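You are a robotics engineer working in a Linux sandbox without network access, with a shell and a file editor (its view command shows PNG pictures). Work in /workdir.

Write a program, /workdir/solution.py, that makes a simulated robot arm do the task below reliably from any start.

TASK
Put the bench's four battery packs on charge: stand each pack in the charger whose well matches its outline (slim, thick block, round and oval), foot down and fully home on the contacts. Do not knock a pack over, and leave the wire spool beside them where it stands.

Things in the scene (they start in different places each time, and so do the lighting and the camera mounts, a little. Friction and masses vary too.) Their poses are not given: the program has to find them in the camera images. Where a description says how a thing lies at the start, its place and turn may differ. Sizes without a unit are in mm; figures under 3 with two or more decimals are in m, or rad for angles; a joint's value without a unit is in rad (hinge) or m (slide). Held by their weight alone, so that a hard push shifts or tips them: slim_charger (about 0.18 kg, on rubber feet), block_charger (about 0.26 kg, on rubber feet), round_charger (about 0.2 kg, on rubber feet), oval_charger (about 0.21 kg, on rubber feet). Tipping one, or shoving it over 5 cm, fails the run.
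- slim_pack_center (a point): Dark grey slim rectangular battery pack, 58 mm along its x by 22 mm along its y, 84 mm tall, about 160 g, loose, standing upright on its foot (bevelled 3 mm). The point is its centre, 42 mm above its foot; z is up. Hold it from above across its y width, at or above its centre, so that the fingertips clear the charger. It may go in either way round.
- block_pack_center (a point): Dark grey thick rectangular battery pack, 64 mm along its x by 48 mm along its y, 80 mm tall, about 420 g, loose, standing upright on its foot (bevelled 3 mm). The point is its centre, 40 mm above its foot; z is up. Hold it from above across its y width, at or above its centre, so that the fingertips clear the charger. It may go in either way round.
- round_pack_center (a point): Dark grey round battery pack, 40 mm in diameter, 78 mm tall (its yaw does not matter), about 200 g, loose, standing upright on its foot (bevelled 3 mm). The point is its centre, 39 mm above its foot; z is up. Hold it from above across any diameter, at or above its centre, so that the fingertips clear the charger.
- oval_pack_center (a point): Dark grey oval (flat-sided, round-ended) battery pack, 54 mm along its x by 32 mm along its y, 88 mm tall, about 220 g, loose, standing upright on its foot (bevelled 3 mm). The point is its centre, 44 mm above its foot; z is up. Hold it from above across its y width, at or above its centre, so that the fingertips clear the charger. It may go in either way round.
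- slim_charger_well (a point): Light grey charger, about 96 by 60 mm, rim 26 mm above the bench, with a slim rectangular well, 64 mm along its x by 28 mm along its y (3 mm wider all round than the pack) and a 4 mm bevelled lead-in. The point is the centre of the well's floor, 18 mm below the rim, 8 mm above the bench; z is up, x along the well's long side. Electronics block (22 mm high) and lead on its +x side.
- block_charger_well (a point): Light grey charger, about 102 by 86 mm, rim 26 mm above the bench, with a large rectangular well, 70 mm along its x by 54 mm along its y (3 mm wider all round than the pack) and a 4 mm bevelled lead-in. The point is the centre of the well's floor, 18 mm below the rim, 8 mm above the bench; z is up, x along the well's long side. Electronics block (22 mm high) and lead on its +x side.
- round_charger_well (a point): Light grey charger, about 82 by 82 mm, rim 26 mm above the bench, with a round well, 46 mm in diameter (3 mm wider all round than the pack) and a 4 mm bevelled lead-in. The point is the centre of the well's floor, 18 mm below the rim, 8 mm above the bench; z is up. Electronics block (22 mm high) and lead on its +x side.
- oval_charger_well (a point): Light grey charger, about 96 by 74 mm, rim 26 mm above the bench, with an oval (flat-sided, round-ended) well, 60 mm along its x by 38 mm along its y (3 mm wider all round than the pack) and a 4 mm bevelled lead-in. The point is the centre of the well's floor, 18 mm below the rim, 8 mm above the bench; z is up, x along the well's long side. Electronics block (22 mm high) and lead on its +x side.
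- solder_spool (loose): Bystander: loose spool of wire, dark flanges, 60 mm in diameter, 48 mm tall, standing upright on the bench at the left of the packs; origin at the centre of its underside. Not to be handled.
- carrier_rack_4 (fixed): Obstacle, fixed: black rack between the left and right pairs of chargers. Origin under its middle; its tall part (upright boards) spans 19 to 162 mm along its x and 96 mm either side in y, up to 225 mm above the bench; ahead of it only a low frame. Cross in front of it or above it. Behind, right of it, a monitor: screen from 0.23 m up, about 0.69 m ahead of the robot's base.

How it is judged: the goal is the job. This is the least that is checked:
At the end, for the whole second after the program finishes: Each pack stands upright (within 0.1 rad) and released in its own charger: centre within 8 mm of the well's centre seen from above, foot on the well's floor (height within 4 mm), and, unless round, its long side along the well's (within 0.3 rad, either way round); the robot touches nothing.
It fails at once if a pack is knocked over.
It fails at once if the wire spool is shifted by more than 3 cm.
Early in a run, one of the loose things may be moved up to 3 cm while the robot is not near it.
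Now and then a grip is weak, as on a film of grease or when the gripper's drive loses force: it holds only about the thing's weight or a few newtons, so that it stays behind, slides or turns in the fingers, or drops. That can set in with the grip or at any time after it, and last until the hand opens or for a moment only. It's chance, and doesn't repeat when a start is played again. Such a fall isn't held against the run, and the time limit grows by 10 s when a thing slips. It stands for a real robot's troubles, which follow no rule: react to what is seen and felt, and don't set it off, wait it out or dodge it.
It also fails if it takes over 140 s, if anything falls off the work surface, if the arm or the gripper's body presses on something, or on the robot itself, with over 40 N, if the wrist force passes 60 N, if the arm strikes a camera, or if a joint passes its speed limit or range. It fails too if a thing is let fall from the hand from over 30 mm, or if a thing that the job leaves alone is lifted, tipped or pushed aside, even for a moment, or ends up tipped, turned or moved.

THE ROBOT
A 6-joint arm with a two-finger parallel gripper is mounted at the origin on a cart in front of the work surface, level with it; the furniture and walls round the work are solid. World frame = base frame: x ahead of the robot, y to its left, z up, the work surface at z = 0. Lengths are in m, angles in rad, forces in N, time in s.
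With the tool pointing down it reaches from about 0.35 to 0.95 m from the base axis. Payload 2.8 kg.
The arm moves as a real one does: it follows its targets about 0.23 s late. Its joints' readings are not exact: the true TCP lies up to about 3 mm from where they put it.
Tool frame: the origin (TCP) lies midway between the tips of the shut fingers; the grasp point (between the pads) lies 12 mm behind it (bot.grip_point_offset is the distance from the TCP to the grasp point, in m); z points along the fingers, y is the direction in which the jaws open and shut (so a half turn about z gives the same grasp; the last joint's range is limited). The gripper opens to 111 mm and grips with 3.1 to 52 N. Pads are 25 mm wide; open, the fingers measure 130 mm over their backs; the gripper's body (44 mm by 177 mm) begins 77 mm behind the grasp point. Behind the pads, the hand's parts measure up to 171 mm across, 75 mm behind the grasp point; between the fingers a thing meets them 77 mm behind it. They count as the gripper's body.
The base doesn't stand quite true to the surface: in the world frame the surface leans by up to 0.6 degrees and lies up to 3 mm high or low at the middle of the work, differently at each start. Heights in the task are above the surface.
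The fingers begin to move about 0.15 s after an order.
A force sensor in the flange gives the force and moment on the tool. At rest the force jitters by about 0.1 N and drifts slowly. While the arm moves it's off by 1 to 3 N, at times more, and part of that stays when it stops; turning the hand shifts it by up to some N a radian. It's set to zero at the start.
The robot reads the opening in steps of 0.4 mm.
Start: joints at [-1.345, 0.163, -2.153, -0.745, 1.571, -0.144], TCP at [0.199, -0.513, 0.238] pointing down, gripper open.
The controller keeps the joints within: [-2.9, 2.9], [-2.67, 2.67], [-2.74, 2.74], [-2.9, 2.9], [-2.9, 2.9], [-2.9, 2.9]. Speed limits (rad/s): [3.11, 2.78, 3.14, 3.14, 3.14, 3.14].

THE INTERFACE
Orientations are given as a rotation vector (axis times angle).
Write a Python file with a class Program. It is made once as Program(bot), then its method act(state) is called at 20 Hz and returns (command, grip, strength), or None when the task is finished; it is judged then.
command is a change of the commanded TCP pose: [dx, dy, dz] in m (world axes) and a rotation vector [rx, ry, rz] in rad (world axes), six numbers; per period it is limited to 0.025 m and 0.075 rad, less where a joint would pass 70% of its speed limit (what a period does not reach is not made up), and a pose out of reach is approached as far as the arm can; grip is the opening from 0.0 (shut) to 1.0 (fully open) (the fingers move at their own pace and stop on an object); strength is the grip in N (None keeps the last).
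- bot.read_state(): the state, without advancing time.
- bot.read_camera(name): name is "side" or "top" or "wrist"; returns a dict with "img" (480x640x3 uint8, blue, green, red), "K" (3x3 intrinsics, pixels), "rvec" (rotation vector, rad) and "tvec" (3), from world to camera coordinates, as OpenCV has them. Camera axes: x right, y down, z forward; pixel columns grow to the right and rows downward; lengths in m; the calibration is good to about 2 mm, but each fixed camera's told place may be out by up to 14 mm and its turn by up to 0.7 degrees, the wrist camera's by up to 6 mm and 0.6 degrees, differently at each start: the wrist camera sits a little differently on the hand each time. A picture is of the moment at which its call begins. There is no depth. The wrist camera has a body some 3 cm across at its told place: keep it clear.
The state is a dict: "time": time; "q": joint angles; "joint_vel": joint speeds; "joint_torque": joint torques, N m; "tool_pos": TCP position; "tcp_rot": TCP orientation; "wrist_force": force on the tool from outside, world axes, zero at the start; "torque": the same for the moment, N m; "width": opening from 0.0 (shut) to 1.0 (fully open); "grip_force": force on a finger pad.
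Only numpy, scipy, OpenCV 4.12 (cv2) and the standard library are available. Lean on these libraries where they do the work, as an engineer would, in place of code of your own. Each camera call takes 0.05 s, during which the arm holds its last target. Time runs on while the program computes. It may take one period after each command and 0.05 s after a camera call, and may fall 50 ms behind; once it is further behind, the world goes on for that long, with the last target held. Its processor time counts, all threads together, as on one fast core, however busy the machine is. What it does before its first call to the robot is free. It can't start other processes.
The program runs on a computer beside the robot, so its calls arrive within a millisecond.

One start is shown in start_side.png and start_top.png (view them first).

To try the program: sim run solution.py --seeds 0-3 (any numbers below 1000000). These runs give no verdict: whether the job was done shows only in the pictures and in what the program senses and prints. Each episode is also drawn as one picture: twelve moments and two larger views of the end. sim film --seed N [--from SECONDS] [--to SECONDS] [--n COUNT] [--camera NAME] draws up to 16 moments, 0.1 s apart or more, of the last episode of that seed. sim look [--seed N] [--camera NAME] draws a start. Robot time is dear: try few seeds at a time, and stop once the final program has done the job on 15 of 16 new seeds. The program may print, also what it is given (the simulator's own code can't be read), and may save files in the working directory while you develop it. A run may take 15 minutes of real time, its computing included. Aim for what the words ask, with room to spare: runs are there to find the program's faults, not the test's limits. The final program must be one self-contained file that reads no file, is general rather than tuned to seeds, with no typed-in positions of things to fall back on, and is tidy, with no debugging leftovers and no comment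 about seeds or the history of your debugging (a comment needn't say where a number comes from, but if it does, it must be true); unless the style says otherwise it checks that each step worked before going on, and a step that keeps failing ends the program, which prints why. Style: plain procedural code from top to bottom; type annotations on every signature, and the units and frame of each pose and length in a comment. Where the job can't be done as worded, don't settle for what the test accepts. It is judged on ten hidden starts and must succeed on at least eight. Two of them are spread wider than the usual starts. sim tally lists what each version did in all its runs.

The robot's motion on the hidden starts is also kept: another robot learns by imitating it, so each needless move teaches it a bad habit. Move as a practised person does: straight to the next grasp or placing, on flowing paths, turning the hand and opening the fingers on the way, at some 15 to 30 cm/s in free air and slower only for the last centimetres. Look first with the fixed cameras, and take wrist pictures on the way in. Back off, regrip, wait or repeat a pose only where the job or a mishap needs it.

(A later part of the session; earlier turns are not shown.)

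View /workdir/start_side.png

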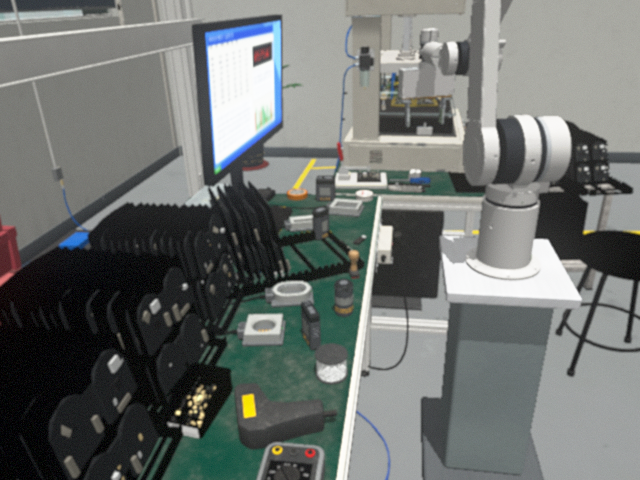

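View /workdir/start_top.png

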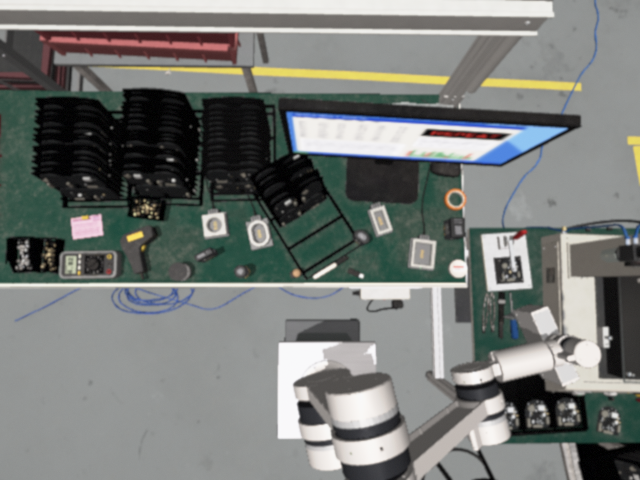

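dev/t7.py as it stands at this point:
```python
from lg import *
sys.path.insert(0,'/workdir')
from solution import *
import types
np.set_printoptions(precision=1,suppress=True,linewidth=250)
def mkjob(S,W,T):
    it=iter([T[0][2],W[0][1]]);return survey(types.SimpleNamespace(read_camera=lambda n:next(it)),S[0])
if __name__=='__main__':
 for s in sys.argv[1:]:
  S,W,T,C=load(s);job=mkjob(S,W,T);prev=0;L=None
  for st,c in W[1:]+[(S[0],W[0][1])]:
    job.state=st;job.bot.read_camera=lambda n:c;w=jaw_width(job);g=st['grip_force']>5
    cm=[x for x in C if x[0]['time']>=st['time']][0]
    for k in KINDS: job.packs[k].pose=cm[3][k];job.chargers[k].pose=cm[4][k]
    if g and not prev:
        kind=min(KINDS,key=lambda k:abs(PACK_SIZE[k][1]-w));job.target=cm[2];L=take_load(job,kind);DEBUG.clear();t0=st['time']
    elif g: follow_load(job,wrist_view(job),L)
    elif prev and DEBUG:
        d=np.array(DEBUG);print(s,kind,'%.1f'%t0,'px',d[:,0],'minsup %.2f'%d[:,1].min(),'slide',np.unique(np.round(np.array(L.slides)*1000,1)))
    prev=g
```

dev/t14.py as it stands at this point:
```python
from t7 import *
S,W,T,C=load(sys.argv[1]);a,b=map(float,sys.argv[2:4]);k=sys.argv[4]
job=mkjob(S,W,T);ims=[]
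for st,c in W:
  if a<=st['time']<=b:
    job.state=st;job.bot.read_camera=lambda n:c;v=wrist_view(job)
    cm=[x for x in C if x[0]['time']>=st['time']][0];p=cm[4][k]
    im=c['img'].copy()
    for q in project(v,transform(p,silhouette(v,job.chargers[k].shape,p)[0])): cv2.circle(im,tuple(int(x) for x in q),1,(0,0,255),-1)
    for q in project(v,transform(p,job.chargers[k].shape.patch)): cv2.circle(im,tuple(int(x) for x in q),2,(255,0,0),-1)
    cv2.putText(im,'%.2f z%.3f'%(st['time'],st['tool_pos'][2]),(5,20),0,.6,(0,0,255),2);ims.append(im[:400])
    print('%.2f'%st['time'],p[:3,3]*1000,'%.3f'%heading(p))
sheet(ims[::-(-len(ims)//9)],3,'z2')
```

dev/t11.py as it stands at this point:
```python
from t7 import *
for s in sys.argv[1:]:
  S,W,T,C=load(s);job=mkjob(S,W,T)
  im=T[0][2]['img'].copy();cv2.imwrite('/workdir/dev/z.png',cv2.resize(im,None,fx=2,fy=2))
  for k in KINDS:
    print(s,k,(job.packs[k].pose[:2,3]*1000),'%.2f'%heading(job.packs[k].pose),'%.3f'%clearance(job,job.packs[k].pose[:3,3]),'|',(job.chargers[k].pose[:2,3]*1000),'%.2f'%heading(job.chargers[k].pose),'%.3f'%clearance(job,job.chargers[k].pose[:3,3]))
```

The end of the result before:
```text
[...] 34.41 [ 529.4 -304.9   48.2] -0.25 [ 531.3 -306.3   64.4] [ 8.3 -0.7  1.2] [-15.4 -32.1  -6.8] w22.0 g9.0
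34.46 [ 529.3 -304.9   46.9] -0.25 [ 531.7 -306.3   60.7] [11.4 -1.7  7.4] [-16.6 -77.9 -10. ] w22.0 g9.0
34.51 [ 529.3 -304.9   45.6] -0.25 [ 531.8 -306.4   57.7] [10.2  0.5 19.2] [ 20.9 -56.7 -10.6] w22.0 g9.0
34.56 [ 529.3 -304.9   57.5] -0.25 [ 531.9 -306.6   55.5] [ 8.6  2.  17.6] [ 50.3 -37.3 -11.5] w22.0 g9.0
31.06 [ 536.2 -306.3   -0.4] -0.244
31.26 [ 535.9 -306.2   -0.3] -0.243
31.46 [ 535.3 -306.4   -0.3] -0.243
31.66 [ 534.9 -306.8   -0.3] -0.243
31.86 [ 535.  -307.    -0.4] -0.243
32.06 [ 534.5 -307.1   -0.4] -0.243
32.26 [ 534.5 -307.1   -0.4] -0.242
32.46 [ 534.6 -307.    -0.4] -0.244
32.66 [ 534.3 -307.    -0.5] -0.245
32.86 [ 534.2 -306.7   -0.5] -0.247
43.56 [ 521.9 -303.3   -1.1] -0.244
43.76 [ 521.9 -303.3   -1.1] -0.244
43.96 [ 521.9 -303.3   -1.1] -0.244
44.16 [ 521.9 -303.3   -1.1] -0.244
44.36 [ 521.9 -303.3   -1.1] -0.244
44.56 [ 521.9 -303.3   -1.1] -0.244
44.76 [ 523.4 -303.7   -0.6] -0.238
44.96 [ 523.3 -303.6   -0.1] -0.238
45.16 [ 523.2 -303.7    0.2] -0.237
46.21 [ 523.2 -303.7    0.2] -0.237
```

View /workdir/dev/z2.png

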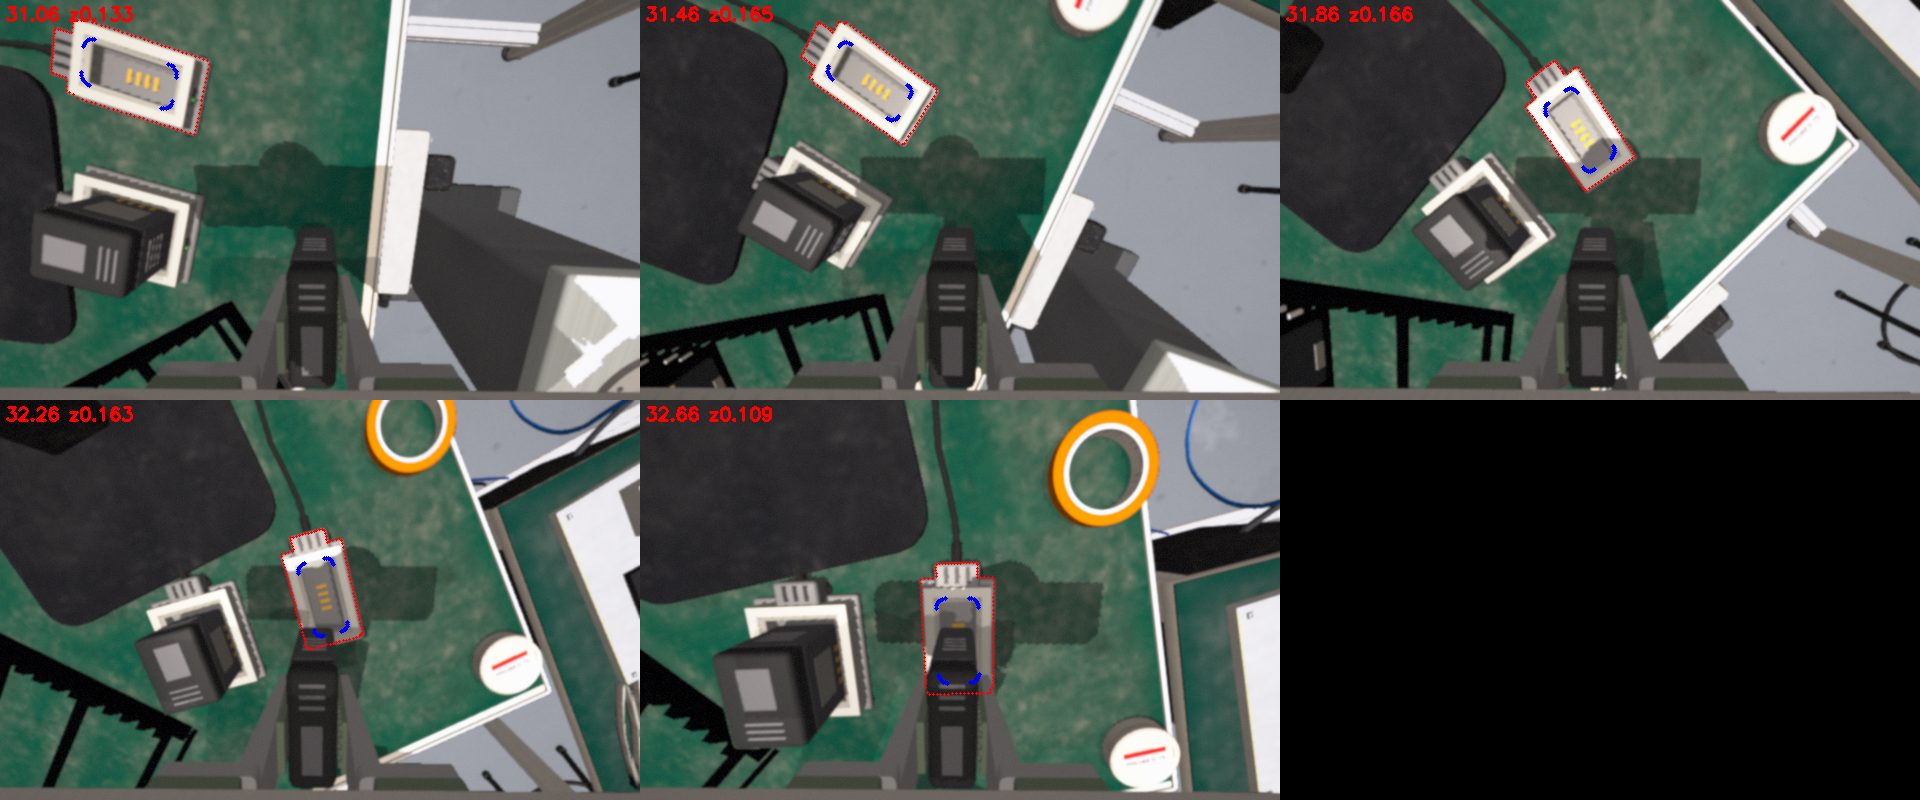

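```bash
cd /workdir && cat > dev/t15.py <<'E'
from t7 import *
S,W,T,C=load(sys.argv[1]);a,b=map(float,sys.argv[2:4]);k=sys.argv[4]
job=mkjob(S,W,T);ims=[];L=None
for st,c in W:
  if a<=st['time']<=b:
    job.state=st;job.bot.read_camera=lambda n:c;v=wrist_view(job)
    cm=[x for x in C if x[0]['time']>=st['time']][0];p=cm[3][k];job.packs[k].pose=p;job.chargers[k].pose=cm[4][k]
    ex=''
    if st['grip_force']>5:
      if L is None: L=take_load(job,k,cm[2][3])
      else: follow_load(job,v,L)
      p=v.camera@np.linalg.inv(job.mount)@L.pose
      f=fit_in_hand(replace(wrist_view(job),camera=job.mount),[job.packs[k].shape,L.label],L.pose)
      ex=str(L.pose[:3,3]*1000)+' whole '+str(difference(f.pose,L.pose)*1000)+'%.2f'%f.support+' label '+str(difference(L.label_fit,L.pose)*1000)
    im=cv2.resize(cv2.convertScaleAbs(c['img'],alpha=1.6),None,fx=2,fy=2)
    for q in project(v,transform(p,silhouette(v,job.packs[k].shape,p)[0])): cv2.circle(im,tuple(int(x*2+.5) for x in q),1,(0,0,255),-1)
    if L:
      for q in project(v,transform(p,L.label.parts[0])): cv2.circle(im,tuple(int(x*2+.5) for x in q),2,(255,0,0),-1)
    im=im[200:800,440:840].copy();cv2.putText(im,'%.2f z%.3f'%(st['time'],st['tool_pos'][2]),(5,20),0,.6,(0,0,255),2);ims.append(im)
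    print('%.2f'%st['time'],p[:3,3]*1000,'%.3f'%heading(p),ex)
sheet(ims[::-(-len(ims)//10)],5,'z2')
E
python3 dev/t15.py 8 28.3 35.3 slim;python3 dev/t15.py 8 28.7 31.2 slim >/dev/null
```

View /workdir/dev/z2.png

```text
28.41 [ 385.7 -184.5    3.4] -1.571 
28.61 [ 387.9 -184.4    3.2] -1.577 
28.81 [ 388.2 -184.7    3.1] -1.570 
29.01 [ 388.5 -184.8    3.2] -1.571 
29.21 [ 389.  -185.1    3.6] -1.569 
29.41 [ 389.3 -185.4    3.9] -1.568 
29.61 [ 389.4 -185.4    4. ] -1.570 
30.26 [ 390.3 -185.4    4. ] -1.569 [-1.3  0.  45.9] whole [ -1.1  -0.1   1.4  -1.  -16.5   0.4]0.92 label [ 0.1 -0.1  2.1 -1.2  2.3  0.1]
30.46 [ 390.4 -185.5    3.9] -1.570 [-1.3  0.  45.9] whole [ -1.3  -0.1   1.6  -1.2 -17.1   0.4]0.94 label [ 0.1 -0.1  2.1 -1.2  2.3  0.1]
30.66 [ 386.6 -182.7    9.5] -1.570 [-1.3  0.  45.9] whole [ -1.3  -0.    1.6  -1.  -17.1   0.5]0.92 label [ 0.1 -0.1  2.1 -1.2  2.3  0.1]
30.86 [ 385.8 -182.1   45.7] -1.570 [-1.3  0.  45.9] whole [ -1.1  -0.1   1.4  -1.1 -17.2   0.3]0.90 label [ 0.1 -0.1  2.1 -1.2  2.3  0.1]
31.06 [ 391.1 -186.    87.4] -1.517 [-1.3  0.  45.9] whole [ -1.2  -0.1   1.6  -1.3 -15.8   0.4]0.90 label [ 0.1 -0.1  2.1 -1.2  2.3  0.1]
31.26 [ 402.9 -195.2  109.5] -1.380 [-1.3  0.  45.9] whole [ -1.2  -0.1   1.5  -1.1 -15.8   0.6]0.90 label [ 0.1 -0.1  2.1 -1.2  2.3  0.1]
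31.46 [ 422.3 -211.6  118.9] -1.209 [-1.3  0.  45.9] whole [ -1.3  -0.1   1.6  -1.2 -17.9   0.5]0.90 label [ 0.1 -0.1  2.1 -1.2  2.3  0.1]
31.66 [ 443.7 -229.4  119.6] -1.032 [-1.3  0.  45.9] whole [ -1.5  -0.1   1.4  -1.2 -21.1   0.4]0.90 label [ 0.1 -0.1  2.1 -1.2  2.3  0.1]
31.86 [ 466.  -248.3  119.6] -0.853 [-1.3  0.  45.9] whole [ -1.4  -0.1   1.5  -1.2 -19.    0.6]0.92 label [ 0.1 -0.1  2.1 -1.2  2.3  0.1]
32.06 [ 488.5 -267.5  119.5] -0.675 [-1.3  0.  45.9] whole [ -1.6  -0.1   1.5  -1.1 -22.6   0.4]0.90 label [ 0.1 -0.1  2.1 -1.2  2.3  0.1]
32.26 [ 510.2 -286.   116.8] -0.494 [-1.3  0.  45.9] whole [ -1.7  -0.1   1.7  -1.2 -21.8   0.4]0.79 label [ 0.1 -0.1  2.1 -1.2  2.3  0.1]
32.46 [ 523.9 -298.3   99.3] -0.332 [-1.3  0.  45.9] whole [-0.4 -0.1  1.9 -1.1 -5.2  0.2]0.67 label [ 0.1 -0.1  2.1 -1.2  2.3  0.1]
32.66 [ 529.8 -303.4   62.9] -0.264 [-1.3  0.  45.9] whole [ -1.3  -0.1   1.5  -1.1 -18.6   0.1]0.61 label [ 0.1 -0.1  2.1 -1.2  2.3  0.1]
32.86 [ 531.1 -304.5   29. ] -0.250 [-1.3  0.  45.9] whole [-0.2 -0.1  2.3 -0.6 -0.3  0.2]0.61 label [ 0.1 -0.1  2.1 -1.2  2.3  0.1]
33.51 [ 531.8 -305.2   35.5] -0.247 [-1.3  0.1 43.6] whole [ 1.7 -0.1 -0.1 -0.7 19.2  0. ]0.47 label [ 0.1 -0.1  2.1 -1.2  2.3  0.1]
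33.71 [ 536.  -308.4   52.9] -0.247 [-1.4  0.1 41.9] whole [ 3.3 -0.1  1.3 -0.9 39.   0. ]0.47 label [ 0.1 -0.1  2.1 -1.2  2.3  0.1]
33.91 [ 534.1 -307.8   41.7] -0.245 [-1.4  0.1 40.7] whole [ 0.2 -0.1  0.4 -0.8  1.3  0.1]0.50 label [ 0.1 -0.1  2.1 -1.2  2.3  0.1]
34.11 [ 530.3 -306.2   34.8] -0.247 [-1.4  0.1 40.7] whole [ 2.5 -0.1  1.4 -0.9 29.4  0.1]0.47 label [ 0.1 -0.1  2.1 -1.2  2.3  0.1]
34.31 [ 530.7 -306.8   32.2] -0.247 [-1.4  0.1 40.7] whole [ 1.4 -0.1  0.9 -0.9 15.5  0.1]0.46 label [ 0.1 -0.1  2.1 -1.2  2.3  0.1]
35.01 [ 527.  -303.9   34.6] -0.248 [-1.5  0.1 37.6] whole [ 1.9 -0.1  0.1 -1.  22.5  0.1]0.40 label [ 0.1 -0.1  2.1 -1.2  2.3  0.1]
35.21 [ 528.8 -305.3   51.3] -0.248 [-1.5  0.1 35.9] whole [ 3.3 -0.1  1.5 -1.  39.6  0.1]0.43 label [ 0.1 -0.1  2.1 -1.2  2.3  0.1]
```

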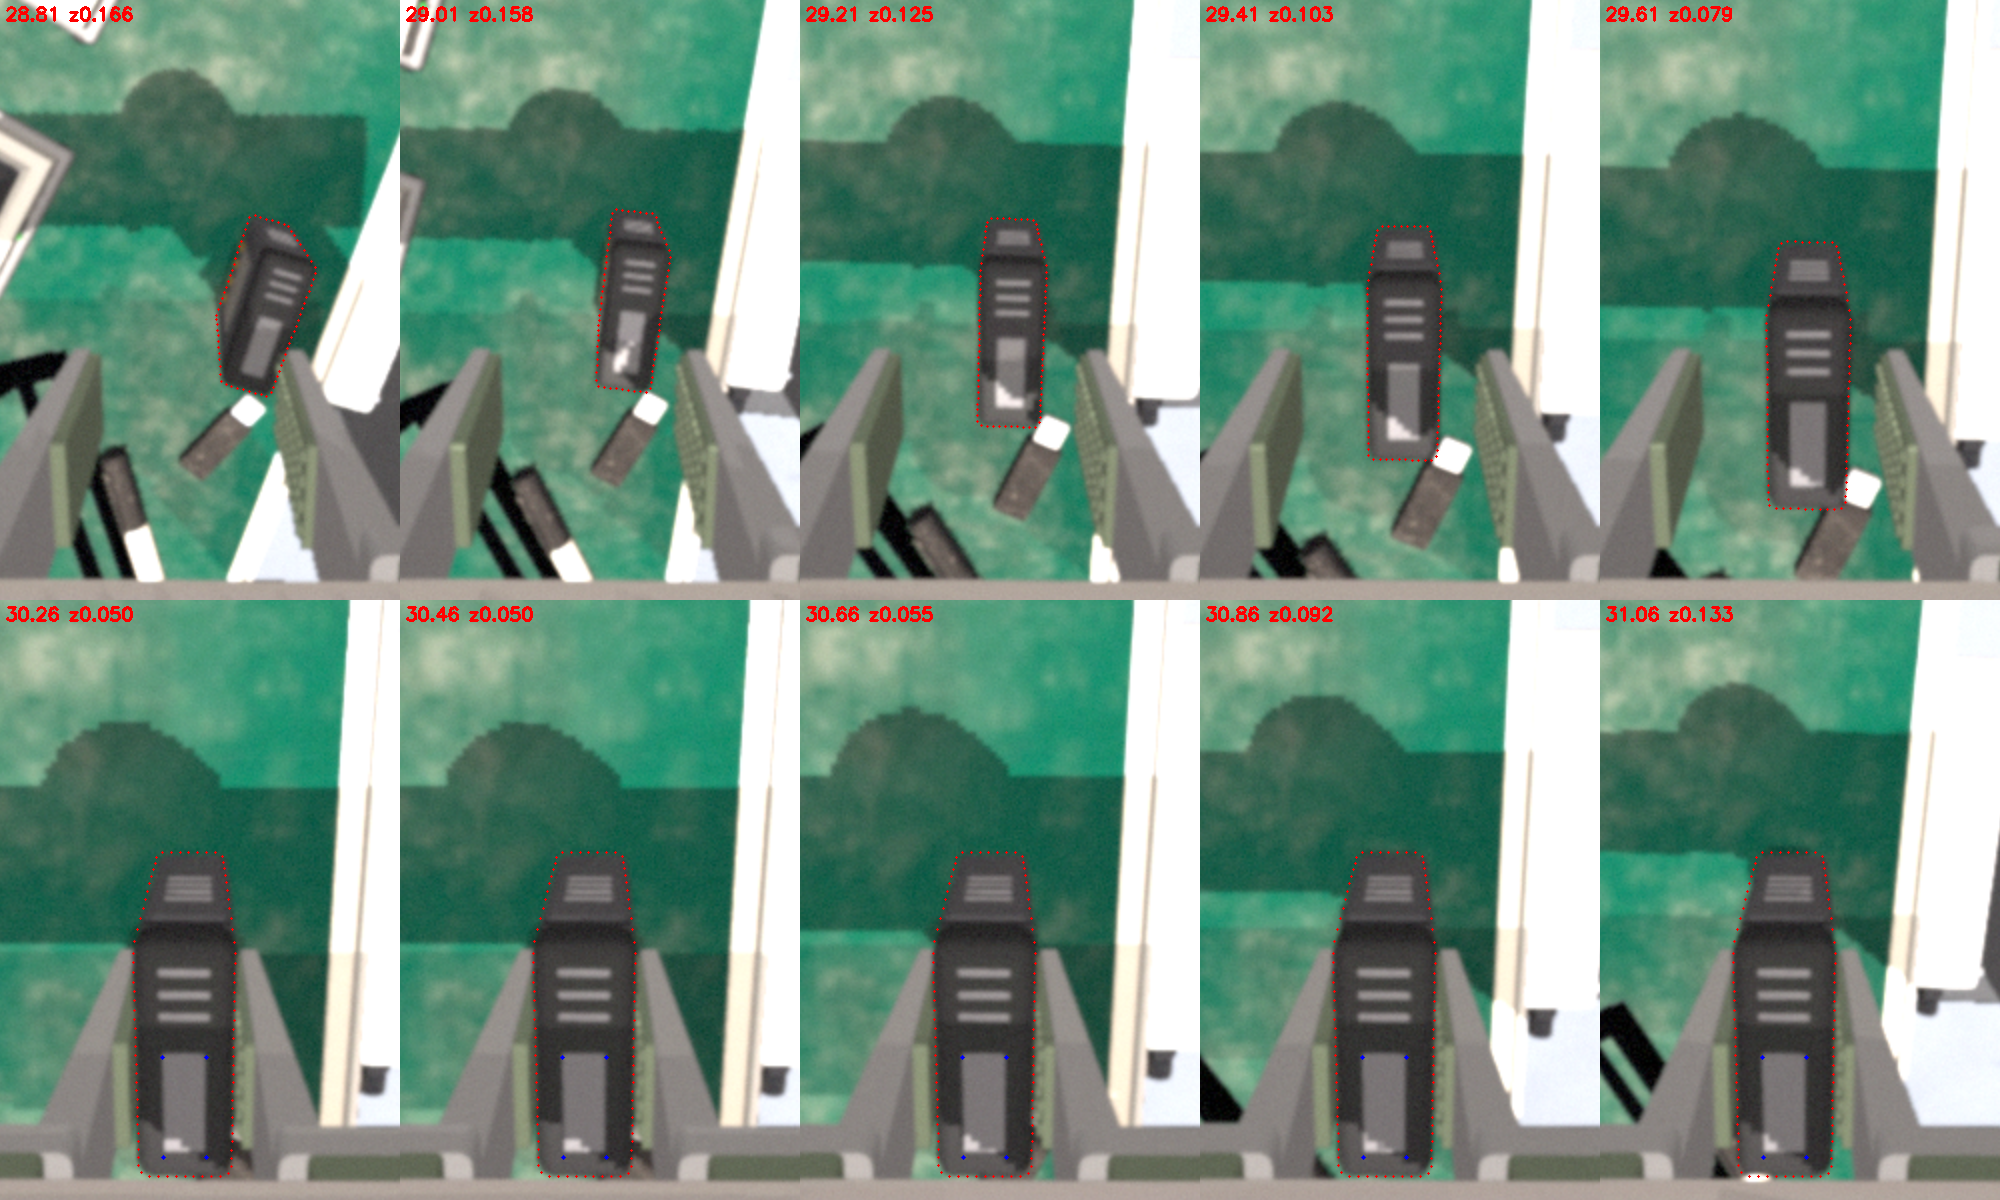

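```bash
cd /workdir && cat > dev/t16.py <<'E'
from t7 import *
S,W,T,C=load(sys.argv[1]);k=sys.argv[2];ts=[float(x) for x in sys.argv[3:]]
job=mkjob(S,W,T);ims=[]
for t in ts:
    st,c=min(W,key=lambda w:abs(w[0]['time']-t))
    job.state=st;job.bot.read_camera=lambda n:c;v=wrist_view(job)
    cm=[x for x in C if x[0]['time']>=st['time']][0];p=cm[4][k];sh=job.chargers[k].shape
    im=cv2.resize(c['img'],None,fx=3,fy=3,interpolation=cv2.INTER_CUBIC)
    def dots(P,col):
      for q in project(v,transform(p,P)): cv2.circle(im,tuple(int(x*3+1.5) for x in q),1,col,-1)
    dots(silhouette(v,sh,p)[0],(0,0,255))
    l,w,_,r=PACK_SIZE[k]
    dots(prism(l+.014,w+.014,r+.007,.026,.026),(255,0,0));dots(prism(l+.006,w+.006,r+.003,.008,.008),(255,0,255))
    x,y=(project(v,p[:3,3])*3).astype(int);x=np.clip(x,250,1920-250);y=np.clip(y,330,1440-330)
    im=im[y-330:y+330,x-250:x+250].copy();cv2.putText(im,'%.2f z%.3f'%(st['time'],st['tool_pos'][2]),(5,20),0,.6,(0,0,255),2);ims.append(im)
    print('%.2f'%st['time'],p[:3,3]*1000,'%.3f'%heading(p),difference(np.linalg.inv(tool_pose(st))@make_view(c).camera,job.told_mount)*1000)
sheet(ims,4,'z2')
E
python3 dev/t16.py 8 slim 31.46 32.26 32.66 32.86 33.51 33.91 34.31 46.2
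```

View /workdir/dev/z2.png

```text
31.46 [ 535.3 -306.4   -0.3] -0.243 [-0.  0.  0. -0. -0.  0.]
32.26 [ 534.5 -307.1   -0.4] -0.242 [-0. -0.  0.  0. -0. -0.]
32.66 [ 534.3 -307.    -0.5] -0.245 [-0. -0.  0.  0. -0.  0.]
32.86 [ 534.2 -306.7   -0.5] -0.247 [-0. -0.  0.  0. -0.  0.]
33.51 [ 526.  -304.8   -0.7] -0.244 [-0.  0.  0.  0. -0.  0.]
33.91 [ 525.9 -304.5   -1.1] -0.247 [-0. -0. -0.  0.  0.  0.]
34.31 [ 526.2 -304.8   -1. ] -0.248 [-0. -0.  0.  0. -0. -0.]
46.21 [ 523.2 -303.7    0.2] -0.237 [-0. -0.  0.  0. -0.  0.]
```

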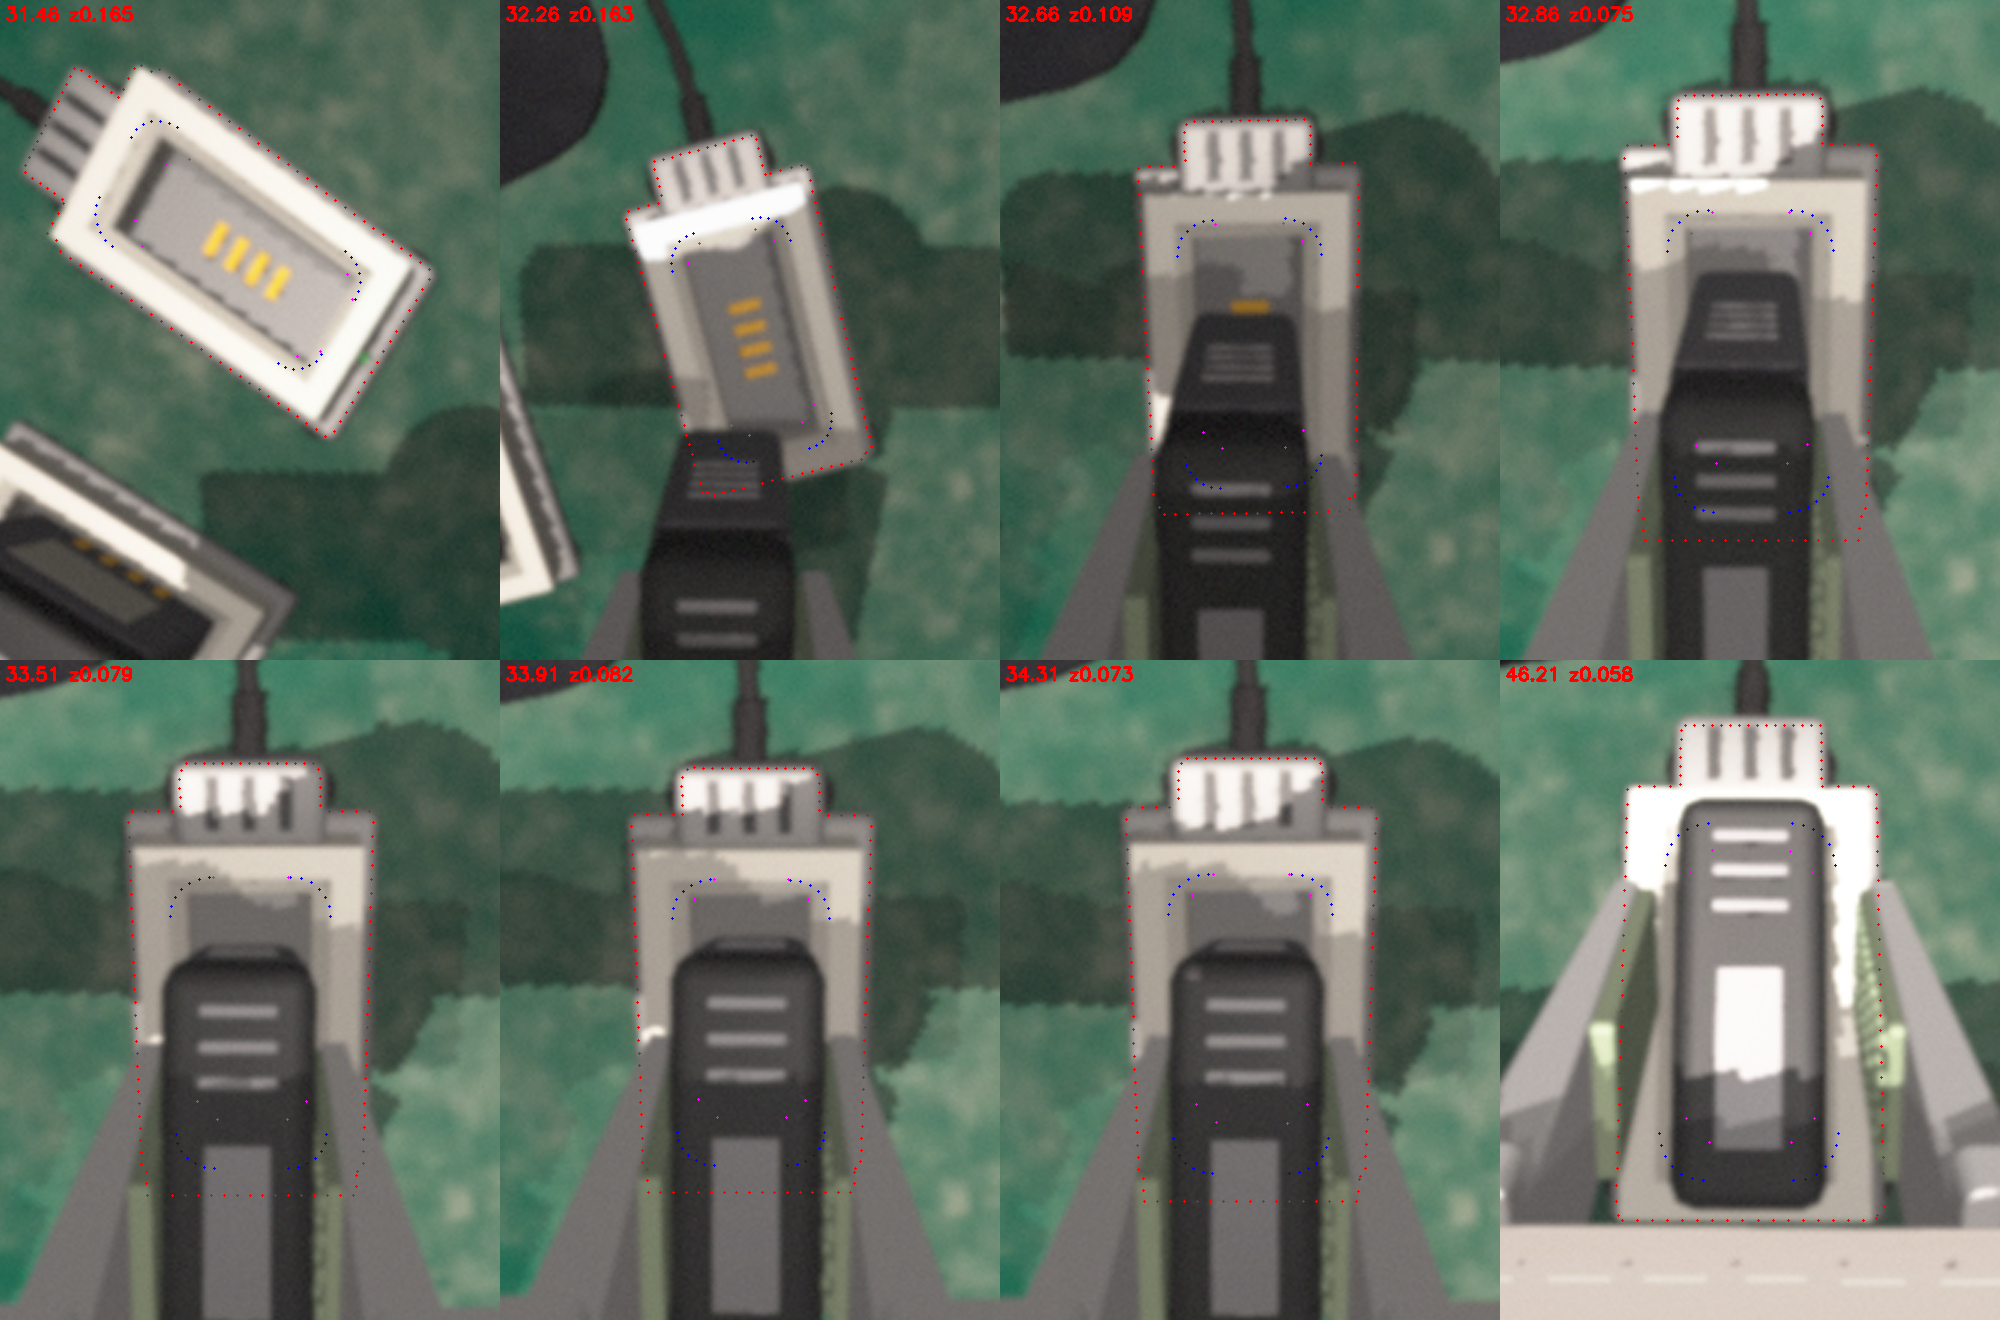

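```bash
cd /workdir && cat > dev/t17.py <<'E'
from t7 import *
import matplotlib;matplotlib.use('Agg');import matplotlib.pyplot as P
fig,ax=P.subplots(6,2,figsize=(20,14))
for col,s in enumerate(sys.argv[1:3]):
  S,W,T,C=load(s)
  t=np.array([c[0]['time'] for c in C]);tg=np.array([c[2] for c in C]);J=joint_angles(tg)
  meas=np.array([np.r_[c[0]['tool_pos'],heading(tool_pose(c[0])),0] for c in C]);q=np.array([c[0]['q'] for c in C])
  m=(t>float(sys.argv[3]))&(t<float(sys.argv[4]))
  for j in range(4):
    for lag in (0.22,):
      Jd=np.interp(t-lag,t,J[:,j]);ax[j,col].plot(t[m],(q[:,j]-Jd)[m]*1000,'b.-')
    ax[j,col].plot(t[m],np.clip(np.gradient(Jd,t)*40,-20,20)[m],'r');ax[j,col].set_ylim(-25,25);ax[j,col].grid()
  for j in range(2):
    ax[4,col].plot(t[m],(meas[:,j]-np.interp(t-.26,t,tg[:,j]))[m]*1000)
  ax[4,col].grid();ax[5,col].plot(t[m],tg[m,2],t[m],meas[m,2]);ax[5,col].grid()
P.tight_layout();P.savefig('/workdir/dev/z.png',dpi=90)
E
python3 -c "import matplotlib" && python3 dev/t17.py 8 9 0 16
```

View /workdir/dev/z.png

```text
Traceback (most recent call last):
  File "<string>", line 1, in <module>
    import matplotlib
ModuleNotFoundError: No module named 'matplotlib'
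```

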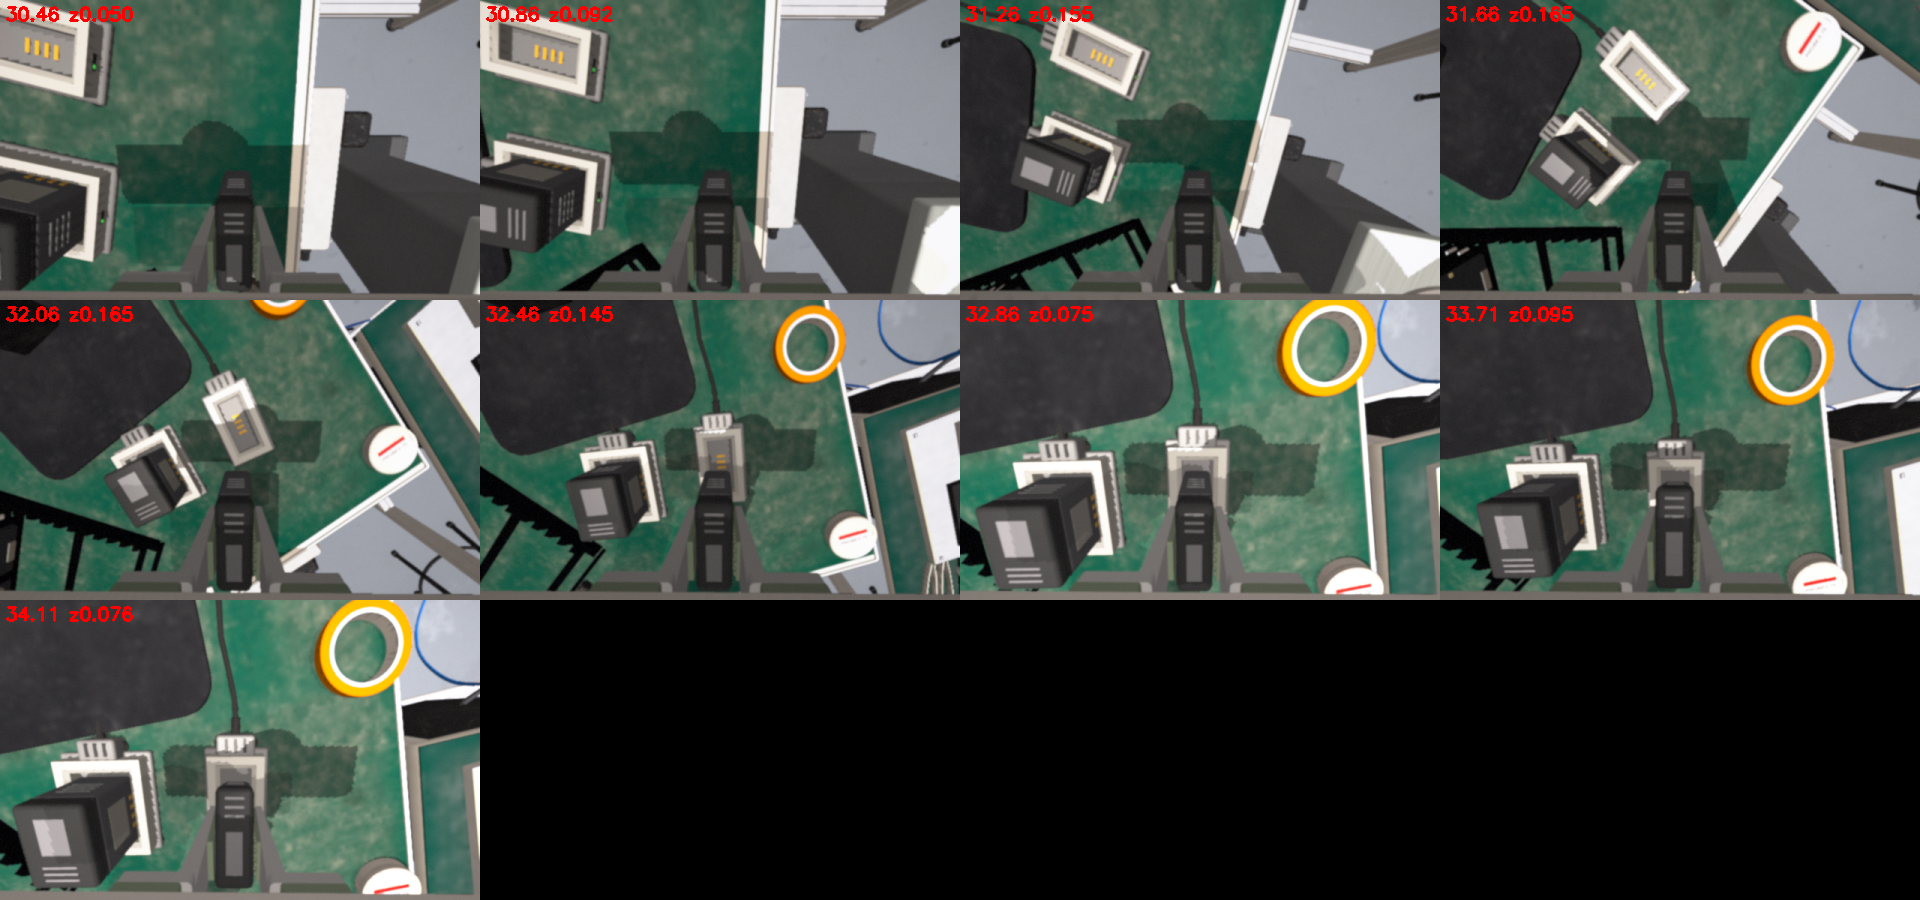

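```bash
cd /workdir && cat > dev/t17.py <<'E'
from t7 import *
for s in sys.argv[1:]:
  S,W,T,C=load(s)
  t=np.array([c[0]['time'] for c in C]);tg=np.array([c[2] for c in C]);p=np.array([c[0]['tool_pos'] for c in C]);g=np.array([c[0]['grip_force'] for c in C])>2
  for i in range(1,len(C)):
    if g[i] and p[i-1,2]>.115>=p[i,2]:
      j=i
      while j<len(C)-1 and tg[j+1,2]<=tg[j,2]+.001: j+=1
      end=tg[j];k=min(KINDS,key=lambda k:abs(PACK_SIZE[k][1]-C[i][0]['width']*.111));ch=C[j][4][k]
      if apart(ch[:3,3],end)>.03: continue
      z0=ch[2,3]+.008+PACK_SIZE[k][2]/2+.004
      r=end[:2]/np.linalg.norm(end[:2]);R=np.array([r,[-r[1],r[0]]])
      i0=np.searchsorted(t,t[i]-.9);d=R@(end[:2]-tg[i0,:2]);d/=np.linalg.norm(d)
      out=''
      for h in (.06,.04,.028,.02,.015,.01):
        n=next((n for n in range(i-4,j+6) if p[n,2]<z0+h),None)
        if n is None: break
        f=(z0+h-p[n-1,2])/(p[n,2]-p[n-1,2]);e=R@((p[n-1]*(1-f)+p[n]*f)[:2]-end[:2])*1000;tt=t[n-1]*(1-f)+t[n]*f
        if h==.06:t0=tt
        out+=' | %.2f %4.1f %4.1f'%(tt-t0,*e)
      print(s,k[:4],'dir %4.1f %4.1f'%tuple(d),out)
E
python3 dev/t17.py 5 6 7 8 9 10
```

```text
5 slim dir  0.9  0.4  | 0.00 -6.2  0.1 | 0.11 -4.1 -0.1 | 0.18 -3.7 -0.1 | 0.25 -3.3 -0.2 | 0.30 -3.1 -0.2 | 0.36 -2.9 -0.2
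5 bloc dir  0.8  0.5  | 0.00 -3.0 -7.3 | 0.10 -2.9 -6.3 | 0.24 -2.3 -4.8 | 0.64  0.9 -0.6 | 0.69  0.1 -0.4 | 0.76 -0.5 -0.3
5 roun dir  0.5 -0.8  | 0.00 -4.0  1.4 | 0.11 -1.2 -0.2 | 0.19 -1.1 -0.6 | 0.25 -1.4 -0.5 | 0.31 -1.2 -0.6 | 0.37 -1.1 -0.6
5 oval dir  0.6 -0.8  | 0.00 -5.2  2.7 | 0.10 -3.6  0.7 | 0.18 -2.8  0.1 | 0.24 -2.4 -0.2 | 0.28 -2.3 -0.4 | 0.36 -1.5 -0.5
6 roun dir  1.0  0.3  | 0.00 -6.1 -1.5 | 0.11 -5.1 -1.0 | 0.19 -4.3 -1.0 | 0.26 -3.9 -1.0 | 0.31 -3.5 -0.9 | 0.38 -2.8 -0.7
6 slim dir  0.9 -0.4  | 0.00 -4.2  4.8 | 0.12 -1.5  4.2 | 0.22  0.1  4.0 | 0.31  0.1  4.0 | 0.37  0.4  3.8 | 0.46  0.3  3.2
6 oval dir  0.9  0.4  | 0.00 -10.2  0.2 | 0.11 -8.6  0.8 | 0.21 -8.4  0.9 | 0.65  0.1 -0.1 | 0.71 -0.0 -0.1 | 0.76 -0.8 -0.0
6 bloc dir  1.0  0.1  | 0.00 -9.8  1.5 | 0.10 -8.7  1.6 | 0.20 -8.2  1.6 | 0.63  0.4  0.6 | 0.68  0.2  0.5 | 0.74 -0.6  0.5
7 slim dir  0.9 -0.3  | 0.00 -7.2  8.2 | 0.11 -6.1  7.7 | 0.23 -5.6  6.4 | 0.69  0.9  0.1 | 0.74  0.6 -0.1 | 0.80 -0.2 -0.0
7 oval dir  0.8  0.6  | 0.00 -9.5 -3.9 | 0.11 -7.7 -3.2 | 0.22 -7.2 -2.8 | 0.67 -0.3 -0.3 | 0.74 -0.6 -0.2 | 0.80 -1.0 -0.2
7 bloc dir  1.0  0.3  | 0.00 -9.2 -6.0 | 0.10 -8.5 -5.5 | 0.22 -7.7 -5.0 | 0.71  0.3 -0.3 | 0.77  0.0 -0.2 | 0.83 -0.5 -0.1
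7 roun dir  0.6 -0.8  | 0.00 -3.4  7.9 | 0.13 -1.5  6.3 | 0.33 -0.2  4.0 | 0.68  1.6 -0.5 | 0.73  1.2 -0.5 | 0.79  0.2 -0.5
8 roun dir  0.4  0.9  | 0.00  1.6 -1.0 | 0.09  0.2  0.1 | 0.17 -0.4  0.3 | 0.22 -0.8  0.4 | 0.27 -1.1  0.5 | 0.36 -0.7  0.4
8 oval dir  0.6  0.8  | 0.00 -3.2 -1.3 | 0.10 -1.4  0.3 | 0.17 -0.8  0.6 | 0.24 -0.1  0.6 | 0.29  0.5  0.6 | 0.37  1.2  0.5
8 bloc dir  0.6 -0.8  | 0.00 -5.2  2.5 | 0.11 -4.2  1.1 | 0.21 -2.9  0.6 | 0.31 -1.5  0.3 | 0.37 -1.0  0.2 | 0.44 -1.1  0.1
8 slim dir  1.0 -0.2  | 0.00 -5.7  0.7 | 0.10 -3.9  0.4 | 0.17 -3.7  0.4 | 0.24 -2.9  0.3 | 0.30 -1.5  0.2 | 0.38 -0.7  0.0
8 slim dir -1.0  0.0  | 0.00  4.5  4.6 | 0.09 -0.6  5.4 | 0.19 -3.1  5.6 | 0.65  1.3 -0.2 | 0.70  0.9 -0.2 | 0.75  0.1 -0.1
9 slim dir  1.0 -0.3  | 0.00 -5.6  6.9 | 0.11 -4.9  6.6 | 0.26 -3.5  5.6 | 0.73  0.9 -0.0 | 0.79  0.6 -0.1 | 0.85 -0.0 -0.1
9 oval dir  0.1  1.0  | 0.00  1.1 -2.7 | 0.10  0.7 -1.5 | 0.16 -0.3 -0.9 | 0.21 -0.9 -0.7 | 0.26 -1.0 -0.6 | 0.33 -0.9 -0.5
9 bloc dir  0.9  0.4  | 0.00 -6.0 -0.4 | 0.10 -4.6  0.2 | 0.18 -3.6  0.2 | 0.24 -3.1  0.2 | 0.29 -3.1  0.2 | 0.36 -2.6  0.2
9 roun dir  0.9 -0.4  | 0.00 -6.0  6.7 | 0.10 -4.9  6.1 | 0.23 -4.2  4.8 | 0.65  0.1 -0.1 | 0.71 -0.4 -0.2 | 0.77 -0.9 -0.2
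10 oval dir  1.0  0.1  | 0.00 -3.6  5.2 | 0.09 -3.0  5.1 | 0.16 -2.9  5.0 | 0.21 -2.9  5.0 | 0.26 -3.1  5.0 | 0.32 -2.9  5.0
10 slim dir  0.6 -0.8  | 0.00 -4.9  2.3 | 0.11 -2.9  0.5 | 0.19 -1.6  0.0 | 0.25 -1.0 -0.1 | 0.30 -1.0 -0.1 | 0.38 -0.3 -0.2
10 bloc dir  0.8  0.6  | 0.00 -9.5 -1.5 | 0.12 -8.2 -0.6 | 0.22 -7.6 -0.4 | 0.67  0.1 -0.9 | 0.73 -0.2 -0.8 | 0.78 -0.7 -0.7
10 roun dir  0.7 -0.7  | 0.00 -6.4  3.0 | 0.10 -4.9  1.7 | 0.18 -4.4  1.3 | 0.24 -4.1  1.1 | 0.28 -4.0  1.0 | 0.34 -3.8  0.8
```

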